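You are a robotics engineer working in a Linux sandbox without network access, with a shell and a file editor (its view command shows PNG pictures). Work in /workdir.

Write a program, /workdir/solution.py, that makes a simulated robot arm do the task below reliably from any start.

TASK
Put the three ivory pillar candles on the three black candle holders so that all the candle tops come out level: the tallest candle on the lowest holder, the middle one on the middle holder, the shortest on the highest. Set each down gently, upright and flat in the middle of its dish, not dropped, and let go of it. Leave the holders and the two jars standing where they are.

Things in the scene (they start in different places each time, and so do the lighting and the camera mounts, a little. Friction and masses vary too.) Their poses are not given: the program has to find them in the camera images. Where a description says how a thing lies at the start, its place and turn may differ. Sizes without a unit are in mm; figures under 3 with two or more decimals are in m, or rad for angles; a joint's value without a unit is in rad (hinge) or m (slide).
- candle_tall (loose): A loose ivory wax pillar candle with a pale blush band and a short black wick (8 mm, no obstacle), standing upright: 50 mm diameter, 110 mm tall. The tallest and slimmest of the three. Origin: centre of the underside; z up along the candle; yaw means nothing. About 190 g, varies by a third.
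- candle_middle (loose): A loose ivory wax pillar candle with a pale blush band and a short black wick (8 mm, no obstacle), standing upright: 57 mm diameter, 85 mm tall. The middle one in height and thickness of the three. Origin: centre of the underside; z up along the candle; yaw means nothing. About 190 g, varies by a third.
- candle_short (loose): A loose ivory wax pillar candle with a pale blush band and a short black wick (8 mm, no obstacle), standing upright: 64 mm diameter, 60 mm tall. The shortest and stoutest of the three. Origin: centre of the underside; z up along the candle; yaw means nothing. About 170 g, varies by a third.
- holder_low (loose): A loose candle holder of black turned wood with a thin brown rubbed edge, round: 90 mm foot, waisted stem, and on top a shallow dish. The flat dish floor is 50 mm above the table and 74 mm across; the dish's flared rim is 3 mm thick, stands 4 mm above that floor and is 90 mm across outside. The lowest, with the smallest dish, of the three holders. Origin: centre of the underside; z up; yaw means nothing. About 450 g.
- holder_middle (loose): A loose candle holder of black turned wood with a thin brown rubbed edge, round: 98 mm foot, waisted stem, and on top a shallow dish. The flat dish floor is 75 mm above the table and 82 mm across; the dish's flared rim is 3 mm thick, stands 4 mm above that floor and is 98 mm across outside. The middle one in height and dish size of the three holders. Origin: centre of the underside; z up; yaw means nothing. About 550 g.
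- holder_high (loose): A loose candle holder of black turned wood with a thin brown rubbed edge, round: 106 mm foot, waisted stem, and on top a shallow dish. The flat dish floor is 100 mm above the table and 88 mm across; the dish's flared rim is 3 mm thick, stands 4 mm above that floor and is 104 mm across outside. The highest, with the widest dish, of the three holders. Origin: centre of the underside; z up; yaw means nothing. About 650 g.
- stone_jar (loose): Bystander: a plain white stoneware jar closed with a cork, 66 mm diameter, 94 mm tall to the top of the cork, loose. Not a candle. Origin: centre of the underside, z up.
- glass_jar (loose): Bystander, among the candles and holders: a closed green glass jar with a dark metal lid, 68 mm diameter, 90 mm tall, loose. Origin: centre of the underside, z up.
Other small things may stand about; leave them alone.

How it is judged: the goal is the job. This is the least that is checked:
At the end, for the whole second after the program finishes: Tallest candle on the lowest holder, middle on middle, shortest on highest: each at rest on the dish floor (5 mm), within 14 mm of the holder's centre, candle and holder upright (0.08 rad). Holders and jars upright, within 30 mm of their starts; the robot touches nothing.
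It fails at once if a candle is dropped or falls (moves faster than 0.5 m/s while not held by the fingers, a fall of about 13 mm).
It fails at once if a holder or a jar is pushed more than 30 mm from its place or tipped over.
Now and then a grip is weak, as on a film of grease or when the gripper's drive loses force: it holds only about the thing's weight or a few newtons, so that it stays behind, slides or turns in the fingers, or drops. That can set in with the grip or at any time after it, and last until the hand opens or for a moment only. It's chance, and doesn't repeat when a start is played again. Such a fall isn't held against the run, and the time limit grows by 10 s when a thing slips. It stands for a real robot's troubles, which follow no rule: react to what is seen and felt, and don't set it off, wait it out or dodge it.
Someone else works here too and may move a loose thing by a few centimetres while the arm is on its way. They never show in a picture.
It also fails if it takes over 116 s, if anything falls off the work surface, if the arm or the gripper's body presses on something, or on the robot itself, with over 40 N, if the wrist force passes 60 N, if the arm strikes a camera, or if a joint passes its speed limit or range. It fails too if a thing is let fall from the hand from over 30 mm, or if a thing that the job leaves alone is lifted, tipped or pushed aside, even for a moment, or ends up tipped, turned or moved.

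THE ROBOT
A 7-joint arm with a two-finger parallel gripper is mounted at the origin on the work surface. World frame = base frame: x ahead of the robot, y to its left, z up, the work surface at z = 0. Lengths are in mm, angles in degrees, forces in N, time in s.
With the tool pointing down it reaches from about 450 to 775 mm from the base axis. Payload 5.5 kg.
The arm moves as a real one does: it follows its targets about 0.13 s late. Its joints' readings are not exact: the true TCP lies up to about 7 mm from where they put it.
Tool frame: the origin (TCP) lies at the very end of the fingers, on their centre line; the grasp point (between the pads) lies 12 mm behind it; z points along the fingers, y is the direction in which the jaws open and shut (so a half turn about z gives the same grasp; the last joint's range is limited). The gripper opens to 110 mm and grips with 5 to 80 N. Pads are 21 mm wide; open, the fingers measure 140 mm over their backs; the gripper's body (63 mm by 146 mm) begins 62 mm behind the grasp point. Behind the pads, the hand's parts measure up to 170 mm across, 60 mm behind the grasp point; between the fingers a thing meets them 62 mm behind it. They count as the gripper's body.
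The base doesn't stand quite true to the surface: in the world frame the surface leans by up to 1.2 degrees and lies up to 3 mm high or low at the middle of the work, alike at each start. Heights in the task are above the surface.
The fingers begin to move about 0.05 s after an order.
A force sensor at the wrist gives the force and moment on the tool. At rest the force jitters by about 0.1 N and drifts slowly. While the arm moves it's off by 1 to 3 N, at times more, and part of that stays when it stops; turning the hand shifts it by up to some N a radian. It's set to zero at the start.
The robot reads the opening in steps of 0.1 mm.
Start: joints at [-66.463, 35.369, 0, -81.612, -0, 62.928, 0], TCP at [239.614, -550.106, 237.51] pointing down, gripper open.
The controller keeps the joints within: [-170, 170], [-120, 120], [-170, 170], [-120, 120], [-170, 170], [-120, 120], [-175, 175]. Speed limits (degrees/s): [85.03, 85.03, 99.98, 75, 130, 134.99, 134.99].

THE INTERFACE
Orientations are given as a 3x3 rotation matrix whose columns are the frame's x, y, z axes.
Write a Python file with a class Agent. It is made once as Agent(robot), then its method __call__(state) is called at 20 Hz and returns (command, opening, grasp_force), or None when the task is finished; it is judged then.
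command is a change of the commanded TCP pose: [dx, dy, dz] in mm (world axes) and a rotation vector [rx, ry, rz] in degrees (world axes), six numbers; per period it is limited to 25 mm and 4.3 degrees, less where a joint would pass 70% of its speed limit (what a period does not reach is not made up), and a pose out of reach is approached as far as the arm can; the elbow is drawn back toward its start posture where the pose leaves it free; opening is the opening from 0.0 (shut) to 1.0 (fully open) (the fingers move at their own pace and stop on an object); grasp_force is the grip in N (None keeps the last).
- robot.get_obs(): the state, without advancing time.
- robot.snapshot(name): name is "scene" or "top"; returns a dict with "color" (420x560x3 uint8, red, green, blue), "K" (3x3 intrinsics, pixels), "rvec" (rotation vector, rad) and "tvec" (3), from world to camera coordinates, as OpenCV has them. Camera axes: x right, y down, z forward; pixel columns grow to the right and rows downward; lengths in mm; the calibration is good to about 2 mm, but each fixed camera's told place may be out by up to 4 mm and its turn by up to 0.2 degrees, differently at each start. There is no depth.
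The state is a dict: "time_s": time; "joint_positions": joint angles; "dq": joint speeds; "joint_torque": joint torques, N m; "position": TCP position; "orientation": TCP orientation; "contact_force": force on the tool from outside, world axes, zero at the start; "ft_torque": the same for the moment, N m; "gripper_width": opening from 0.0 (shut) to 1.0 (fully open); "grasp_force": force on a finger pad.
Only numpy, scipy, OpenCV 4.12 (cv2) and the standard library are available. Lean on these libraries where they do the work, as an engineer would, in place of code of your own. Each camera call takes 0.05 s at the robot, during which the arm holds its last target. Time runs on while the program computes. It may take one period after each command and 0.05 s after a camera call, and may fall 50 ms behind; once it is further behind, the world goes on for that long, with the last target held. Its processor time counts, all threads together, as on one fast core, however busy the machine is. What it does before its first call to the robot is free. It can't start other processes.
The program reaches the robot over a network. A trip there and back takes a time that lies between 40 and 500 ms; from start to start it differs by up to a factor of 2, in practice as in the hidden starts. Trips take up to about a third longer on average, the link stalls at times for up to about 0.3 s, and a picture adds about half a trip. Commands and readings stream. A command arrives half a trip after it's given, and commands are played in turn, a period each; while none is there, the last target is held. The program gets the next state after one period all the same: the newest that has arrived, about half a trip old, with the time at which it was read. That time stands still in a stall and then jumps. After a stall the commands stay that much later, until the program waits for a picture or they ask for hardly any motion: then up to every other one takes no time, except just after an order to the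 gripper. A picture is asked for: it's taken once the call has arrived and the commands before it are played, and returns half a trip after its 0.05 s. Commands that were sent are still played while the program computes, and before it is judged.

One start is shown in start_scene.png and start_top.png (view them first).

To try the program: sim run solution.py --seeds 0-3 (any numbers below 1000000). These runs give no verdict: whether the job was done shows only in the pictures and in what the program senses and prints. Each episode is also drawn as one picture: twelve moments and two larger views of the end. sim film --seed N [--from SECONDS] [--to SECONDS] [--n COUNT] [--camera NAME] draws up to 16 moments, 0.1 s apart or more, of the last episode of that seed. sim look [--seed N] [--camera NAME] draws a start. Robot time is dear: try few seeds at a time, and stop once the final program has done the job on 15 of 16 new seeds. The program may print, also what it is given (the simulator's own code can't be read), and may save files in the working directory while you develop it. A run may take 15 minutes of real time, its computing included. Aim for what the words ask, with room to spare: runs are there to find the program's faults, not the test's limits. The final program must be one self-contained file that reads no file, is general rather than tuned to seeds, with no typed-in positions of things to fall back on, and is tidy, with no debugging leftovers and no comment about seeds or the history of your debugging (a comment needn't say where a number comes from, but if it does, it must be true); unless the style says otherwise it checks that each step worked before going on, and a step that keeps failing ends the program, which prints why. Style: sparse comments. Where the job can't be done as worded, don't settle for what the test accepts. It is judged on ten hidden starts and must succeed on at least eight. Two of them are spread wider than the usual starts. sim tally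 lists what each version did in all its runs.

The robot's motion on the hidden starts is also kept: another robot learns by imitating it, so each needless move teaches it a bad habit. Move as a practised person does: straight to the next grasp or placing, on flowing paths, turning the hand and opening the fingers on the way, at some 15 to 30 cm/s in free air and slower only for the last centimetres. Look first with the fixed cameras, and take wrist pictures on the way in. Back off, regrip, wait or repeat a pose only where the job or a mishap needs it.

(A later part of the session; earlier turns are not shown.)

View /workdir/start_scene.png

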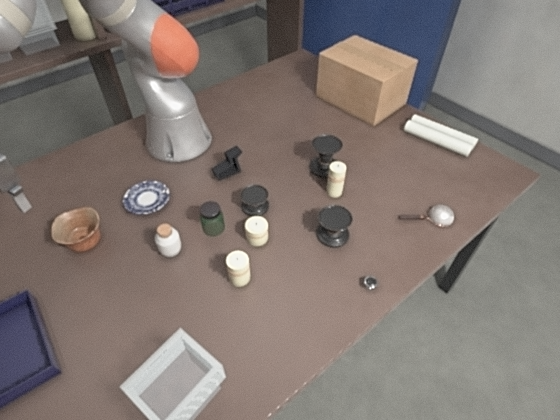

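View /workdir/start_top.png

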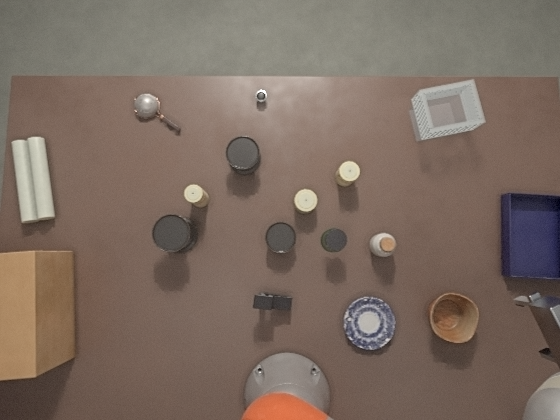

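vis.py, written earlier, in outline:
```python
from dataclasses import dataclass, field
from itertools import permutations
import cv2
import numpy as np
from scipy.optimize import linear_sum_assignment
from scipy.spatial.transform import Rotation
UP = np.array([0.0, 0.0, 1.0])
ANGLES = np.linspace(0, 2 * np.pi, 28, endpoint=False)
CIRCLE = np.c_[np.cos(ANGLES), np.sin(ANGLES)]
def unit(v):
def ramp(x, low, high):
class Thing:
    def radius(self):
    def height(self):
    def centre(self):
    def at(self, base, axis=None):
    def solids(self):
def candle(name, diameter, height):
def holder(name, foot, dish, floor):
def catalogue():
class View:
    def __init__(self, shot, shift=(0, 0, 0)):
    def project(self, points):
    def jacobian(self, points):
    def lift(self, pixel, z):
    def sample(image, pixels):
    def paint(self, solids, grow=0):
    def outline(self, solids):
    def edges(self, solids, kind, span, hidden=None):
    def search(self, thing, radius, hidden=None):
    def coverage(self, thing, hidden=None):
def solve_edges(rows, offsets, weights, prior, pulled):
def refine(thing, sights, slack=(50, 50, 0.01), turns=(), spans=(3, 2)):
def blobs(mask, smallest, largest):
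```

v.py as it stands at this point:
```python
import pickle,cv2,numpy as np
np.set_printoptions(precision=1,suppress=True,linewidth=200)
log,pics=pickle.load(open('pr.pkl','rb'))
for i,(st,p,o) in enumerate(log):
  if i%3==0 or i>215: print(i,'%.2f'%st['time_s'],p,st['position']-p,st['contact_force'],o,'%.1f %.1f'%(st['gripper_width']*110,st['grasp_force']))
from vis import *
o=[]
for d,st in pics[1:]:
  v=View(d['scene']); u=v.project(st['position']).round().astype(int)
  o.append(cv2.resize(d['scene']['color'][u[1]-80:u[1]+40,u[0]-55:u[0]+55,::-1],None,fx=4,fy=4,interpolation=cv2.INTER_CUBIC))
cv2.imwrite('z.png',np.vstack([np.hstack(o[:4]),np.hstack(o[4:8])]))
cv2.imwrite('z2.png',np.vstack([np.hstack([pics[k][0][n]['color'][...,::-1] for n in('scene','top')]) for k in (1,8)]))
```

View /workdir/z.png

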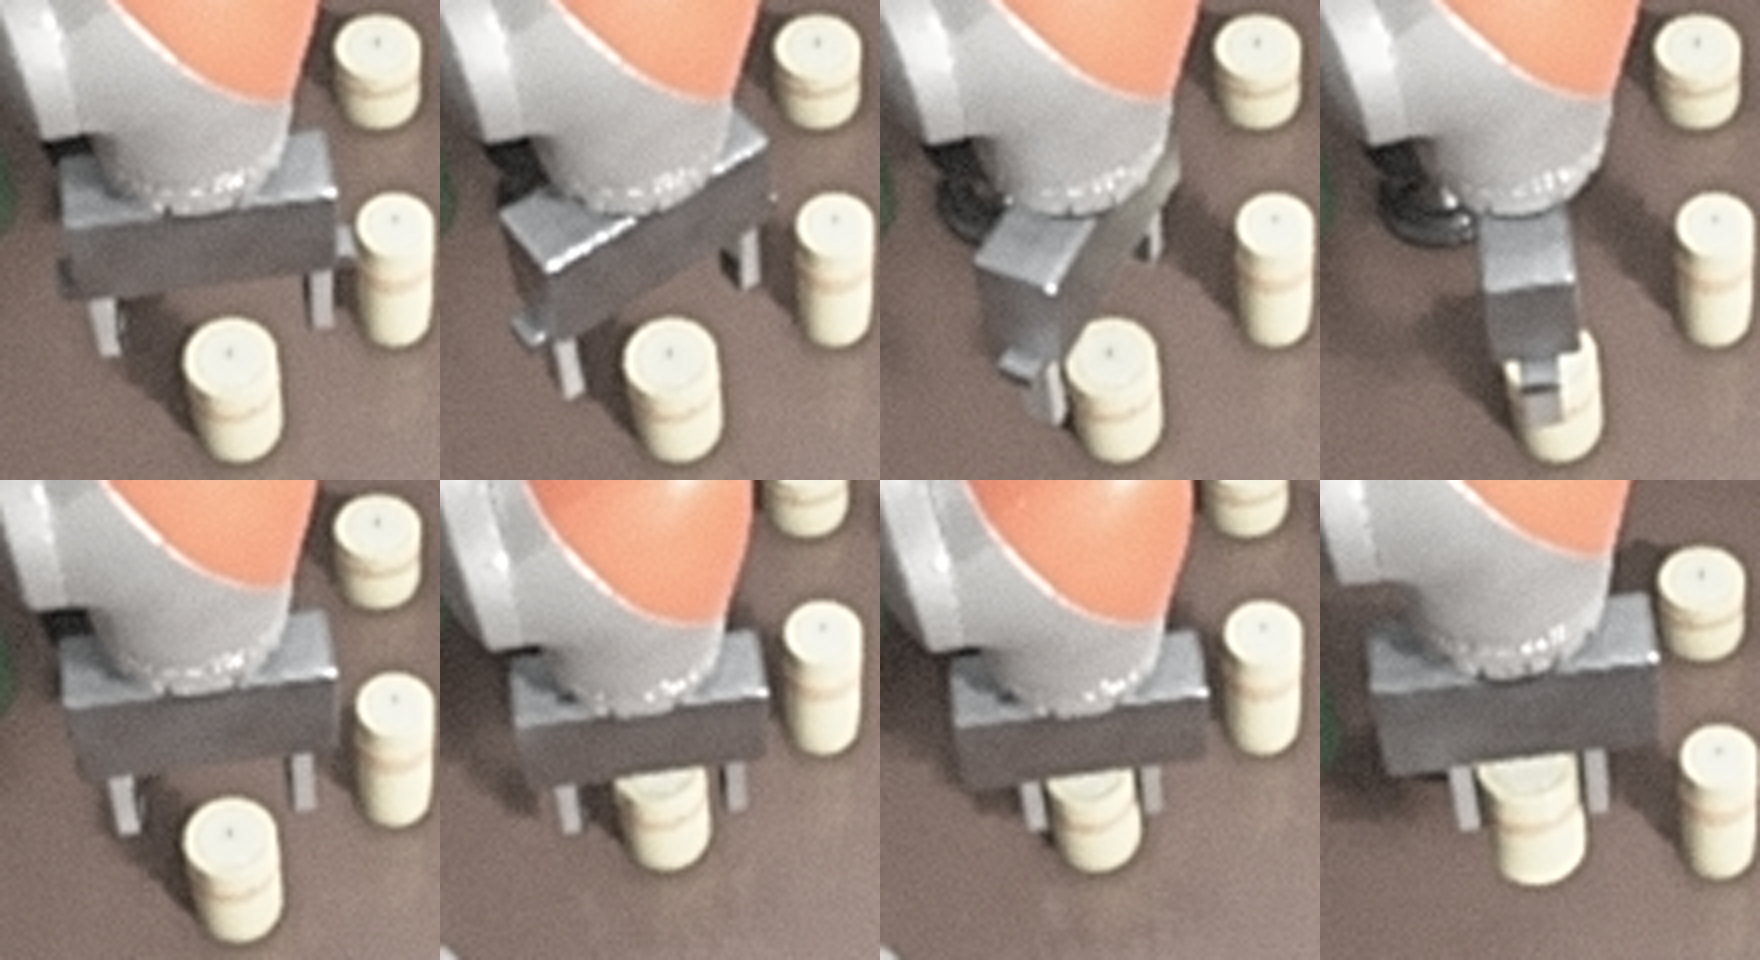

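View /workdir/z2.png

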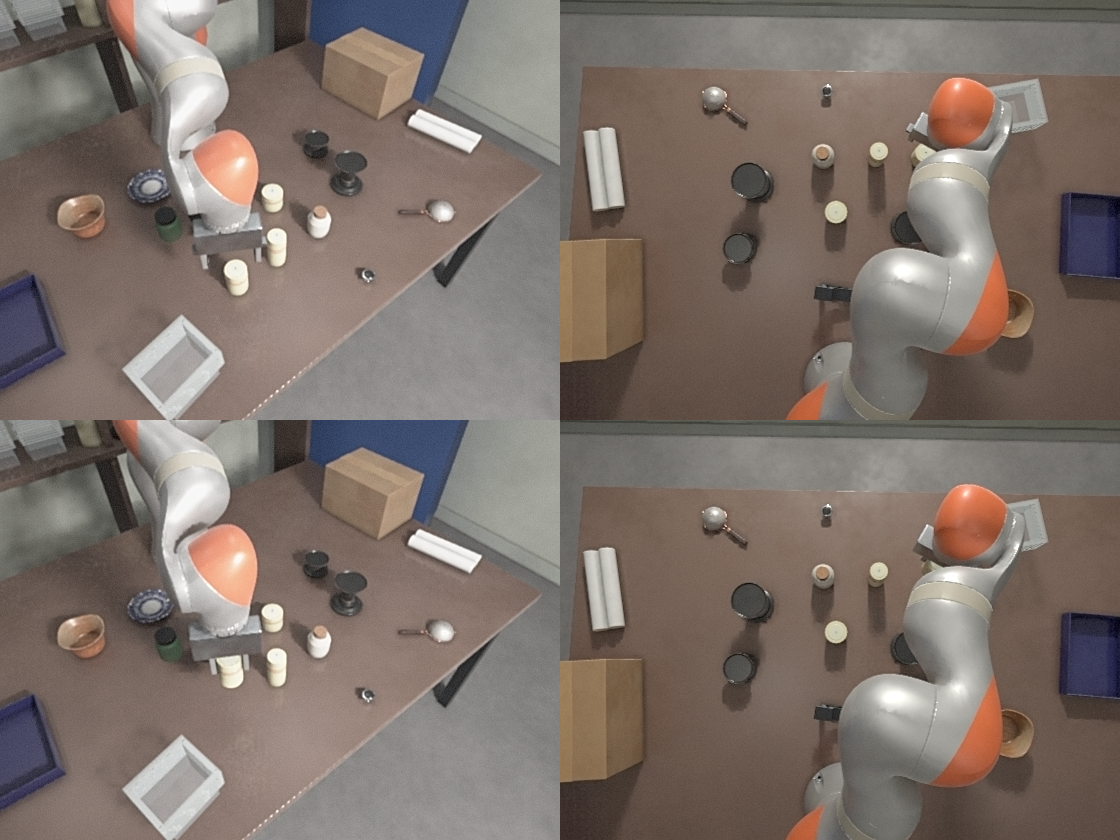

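```bash
cd /workdir; cat > v.py <<'E'
import pickle,cv2,numpy as np
from itertools import product
from vis import *
np.set_printoptions(precision=2,suppress=True,linewidth=200)
log,pics=pickle.load(open('pr.pkl','rb'))
def box(lo,hi):
    C=np.array(list(product(*zip(lo,hi))),float)
    return [(C[i],C[j]) for i in range(8) for j in range(i) if bin(i^j).count('1')==1]
o=[];raw=[]
for d,st in [pics[k] for k in (1,2,4,8)]:
  v=View(d['scene']); u=v.project(st['position']).round().astype(int)
  x0,y0=u[0]-42,u[1]-55;Z=6
  im=cv2.resize(d['scene']['color'][y0:y0+80,x0:x0+80,::-1],None,fx=Z,fy=Z,interpolation=cv2.INTER_CUBIC); raw.append(im.copy())
  w=st['gripper_width']*55
  for a,b in box((-31.5,-73,-146),(31.5,73,-74))+box((-10.5,w,-74),(10.5,w+15,0))+box((-10.5,-w-15,-74),(10.5,-w,0)):
    p=(v.project(np.array([a,b])@st['orientation'].T+st['position'])-[x0,y0]+.5)*Z-.5
    cv2.line(im,*[tuple(q) for q in p.round().astype(int)],(0,255,0),1)
  o.append(im)
cv2.imwrite('z.png',np.vstack([np.hstack(o),np.hstack(raw)]))
P=np.load('P.npy')
T=catalogue()
for k in range(3):
  prof=[]
  for s in range(16):
    d=pickle.load(open(f'snap_{s}.pkl','rb'));v=View(d['scene'])
    t,_=refine(T[k].at(P[(P[:,0]==s)&(P[:,1]==k)][0,2:5]),[(v,None)])
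    e=unit((v.eye-t.base)*[1,1,0])
    c=d['scene']['color'].astype('f4')
    prof.append(v.sample(c[...,0]-c[...,1],v.project(t.base+e*t.radius+np.linspace(0,t.height,21)[:,None]*UP)))
  print(np.median(prof,0).round())
E
python3 v.py
```

View /workdir/z.png

```text
[12.  9.  8.  7.  6.  5.  5.  5.  5.  6.  7. 10. 14. 17. 17. 13.  9.  6.  5.  3.  3.]
[11.  9.  8.  7.  6.  6.  6.  6.  6.  7.  9. 12. 14. 16. 16. 14. 11.  8.  6.  4.  3.]
[11. 10.  9.  8.  7.  7.  7.  7.  7.  8. 10. 11. 13. 13. 13. 12. 11.  9.  7.  5.  4.]
```

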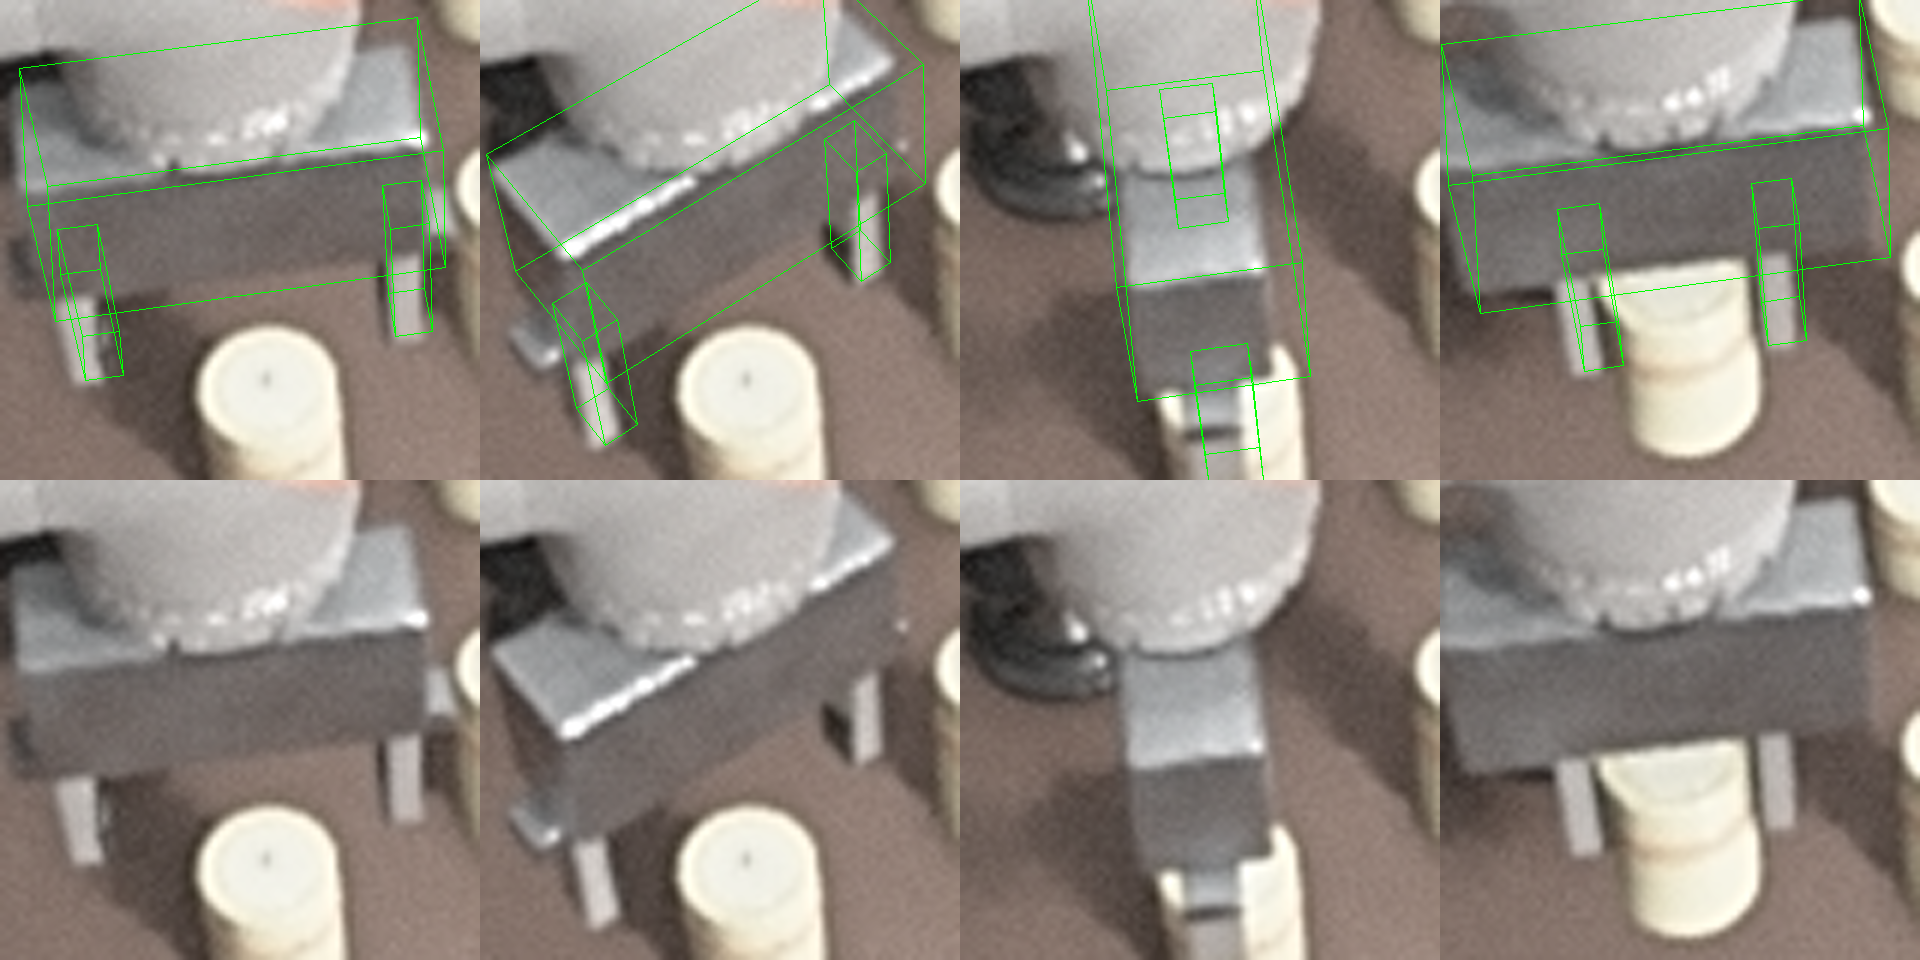

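```bash
cd /workdir; cat > t2.py <<'E'
import pickle,cv2,numpy as np
from itertools import product
from vis import *
from scipy.optimize import minimize
np.set_printoptions(precision=2,suppress=True,linewidth=200)
log,pics=pickle.load(open('pr.pkl','rb'))
def corners(lo,hi): return np.array(list(product(*zip(lo,hi))),float)
def box_edges(lo,hi,eye):
    lo,hi=np.array(lo,float),np.array(hi,float)
    P,D=[],[]
    for k in range(3):
        i,j=(k+1)%3,(k+2)%3
        for a,b in product((0,1),repeat=2):
            if (eye[i]>hi[i] if a else eye[i]<lo[i]) or (eye[j]>hi[j] if b else eye[j]<lo[j]):
                n=N[k]
                p=np.empty((n,3));p[:,k]=np.linspace(lo[k],hi[k],n+2)[1:-1];p[:,i]=(lo,hi)[a][i];p[:,j]=(lo,hi)[b][j]
                P.append(p);D.append(np.tile(np.eye(3)[k],(n,1)))
    return np.vstack(P),np.vstack(D)
V=[(View(d['scene']),st) for d,st in pics[1:]]
def model(v,st,g):
    global N
    R,p=st['orientation'],st['position'];w=st['gripper_width']*55
    eye=(v.eye-p)@R
    bx,by,z0,z1,fx,f0,f1=g
    body=((-bx,-by,-z1),(bx,by,-z0))
    wrist=Thing('','',[[(52,150),(60,200),(80,280)]],p,-R[:,2]).solids()
    out=[]
    for b,hid,N in((body,wrist,(8,24,10)),(((-fx,w+f0,-74),(fx,w+f1,0)),wrist+[corners((-27,-75,-146),(27,75,-70))@R.T+p],(5,3,24)),(((-fx,-w-f1,-74),(fx,-w-f0,0)),wrist+[corners((-27,-75,-146),(27,75,-70))@R.T+p],(5,3,24))):
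        P,D=box_edges(*b,eye);P=P@R.T+p;D=D@R.T
        u=v.project(P);t=v.project(P+D)-u;n=t[:,::-1]*[1,-1]/np.linalg.norm(t,axis=1)[:,None]
        k=v.sample(v.paint(hid,1),u)==0
        out.append((u[k],n[k]))
    return np.vstack([o[0] for o in out]),np.vstack([o[1] for o in out])
def score(v,u,n):
    steps=np.arange(-8.5,8.6,.25)
    q=u[:,None]+steps[:,None]*n[:,None]
    a=v.sample(v.contrast['candle'],q);b=v.sample(v.plain,q)
    e=np.hypot(a[:,4:]-a[:,:-4],.4*(b[:,4:]-b[:,:-4])); e=e/(e+.12)
    G=np.mgrid[-5:5.1:.25,-5:5.1:.25].reshape(2,-1).T
    idx=np.round((G@n.T+8)*4).astype(int)
    return G,e[np.arange(len(n)),idx].mean(1)
def total(g,show=False):
    S=[]
    for v,st in V:
        G,s=score(v,*model(v,st,g));S.append(s)
        if show:
            b=s.argmax();print(G[b],s.max().round(3),s[np.linalg.norm(G-G[b],axis=1)>1.5].max().round(3),np.median(s).round(3))
    S=np.array(S)
    return -(S[:5].sum(0).max()+S[5:].max(1).sum())
g=np.array([25,73,74,146,10,5,15.]);total(g,1)
for it in range(3):
  for k in range(7):
    c=[g+np.eye(7)[k]*d for d in(-4,-3,-2,-1,0,1,2,3,4)];g=min(c,key=total)
  print(g,total(g))
total(g,1)
o=[]
for (d,st),(v,_) in zip(pics[1:],V):
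  u=v.project(st['position']).round().astype(int)
  x0,y0=u[0]-42,u[1]-55;Z=6
  im=cv2.resize(d['scene']['color'][y0:y0+80,x0:x0+80,::-1],None,fx=Z,fy=Z,interpolation=cv2.INTER_CUBIC)
  u,n=model(v,st,g);G,s=score(v,u,n)
  for p in (u+G[s.argmax()]-[x0,y0]+.5)*Z-.5: cv2.circle(im,tuple(p.round().astype(int)),1,(0,255,0),-1)
  o.append(im)
cv2.imwrite('z.png',np.vstack([np.hstack(o[:4]),np.hstack(o[4:])]))
E
python3 t2.py
```

View /workdir/z.png

```text
[-2.    0.25] 0.587 0.564 0.336
[-2.    0.75] 0.539 0.519 0.361
[-2.25  0.5 ] 0.533 0.49 0.372
[-2.5  0.5] 0.6 0.551 0.25
[-1.75  0.25] 0.575 0.556 0.329
[-2.    0.25] 0.6 0.551 0.33
[-1.75  0.25] 0.599 0.555 0.364
[-2.  0.] 0.632 0.606 0.382
[ 23.  73.  78. 145.  10.   4.  15.] -4.7730885
[ 23.  72.  78. 145.  10.   4.  15.] -4.7781324
[ 23.  72.  78. 145.  10.   4.  15.] -4.7781324
[-2.    1.25] 0.615 0.564 0.332
[-2.   1.5] 0.558 0.534 0.35
[-2.    1.25] 0.527 0.489 0.372
[-2.5   1.25] 0.607 0.552 0.242
[-1.75  1.25] 0.6 0.558 0.325
[-1.5   1.25] 0.618 0.565 0.33
[-1.5  1.5] 0.618 0.573 0.366
[-1.75  1.25] 0.656 0.598 0.382
```

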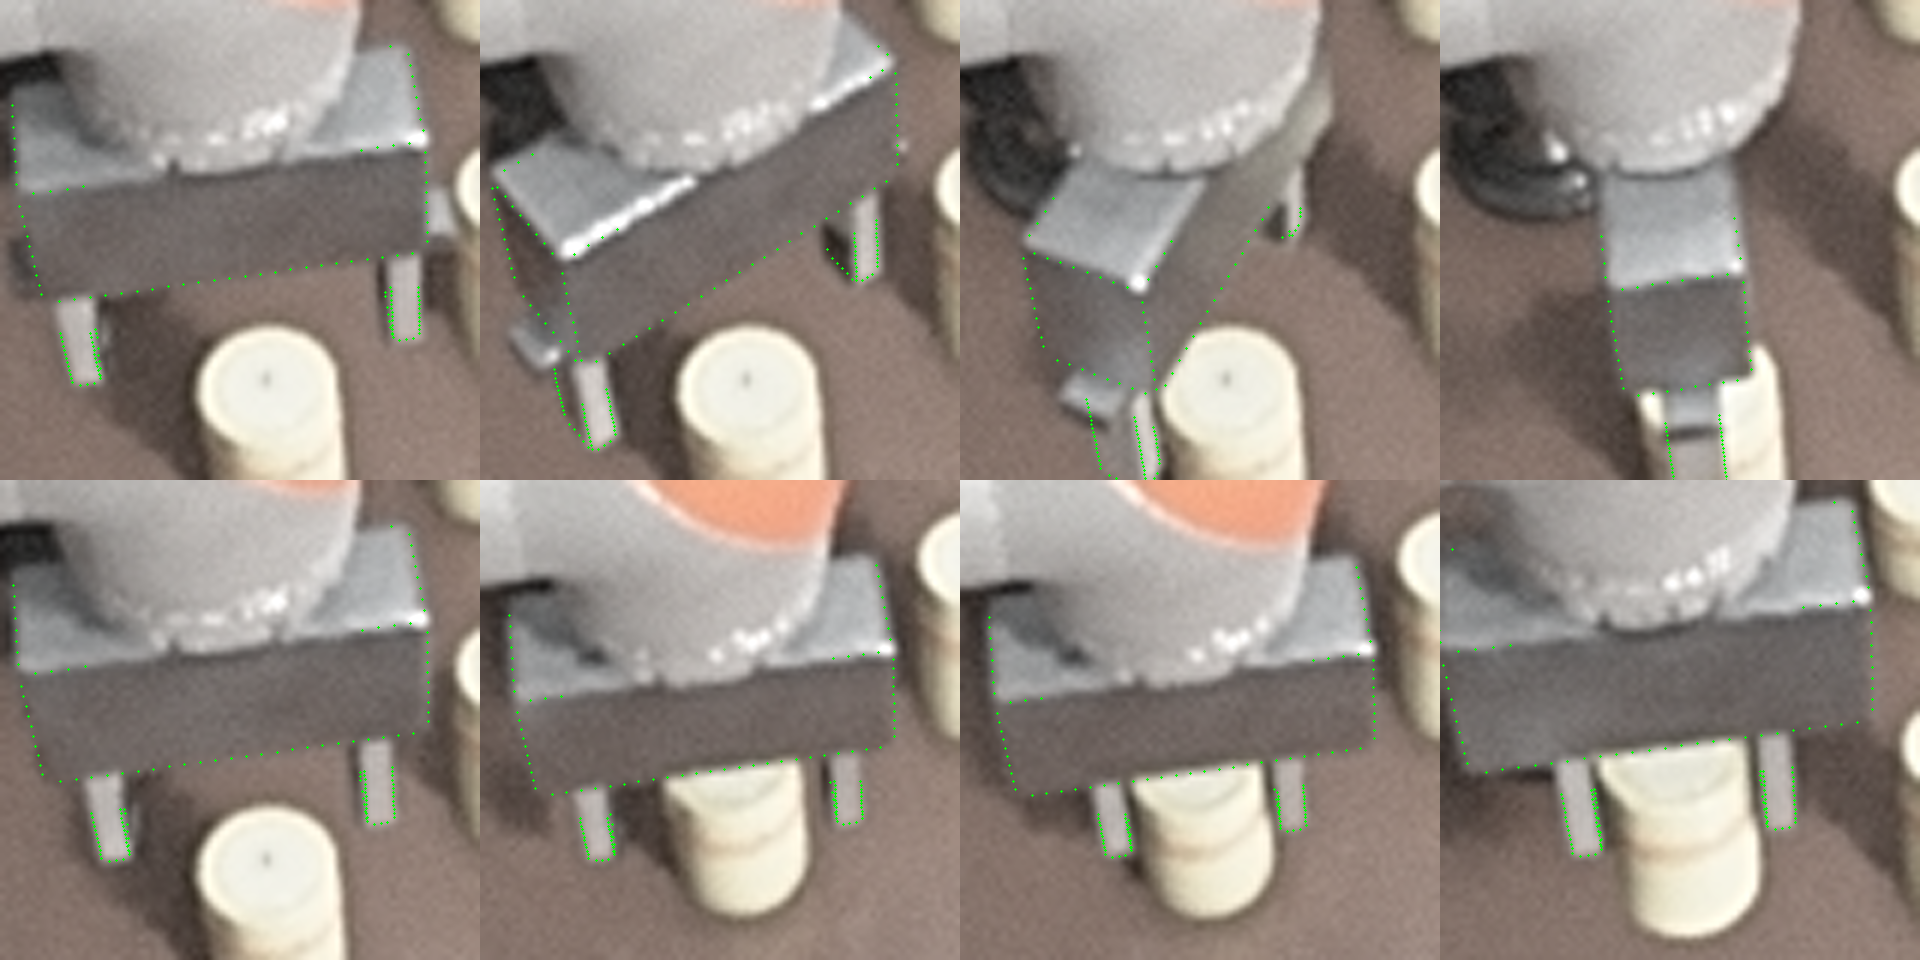

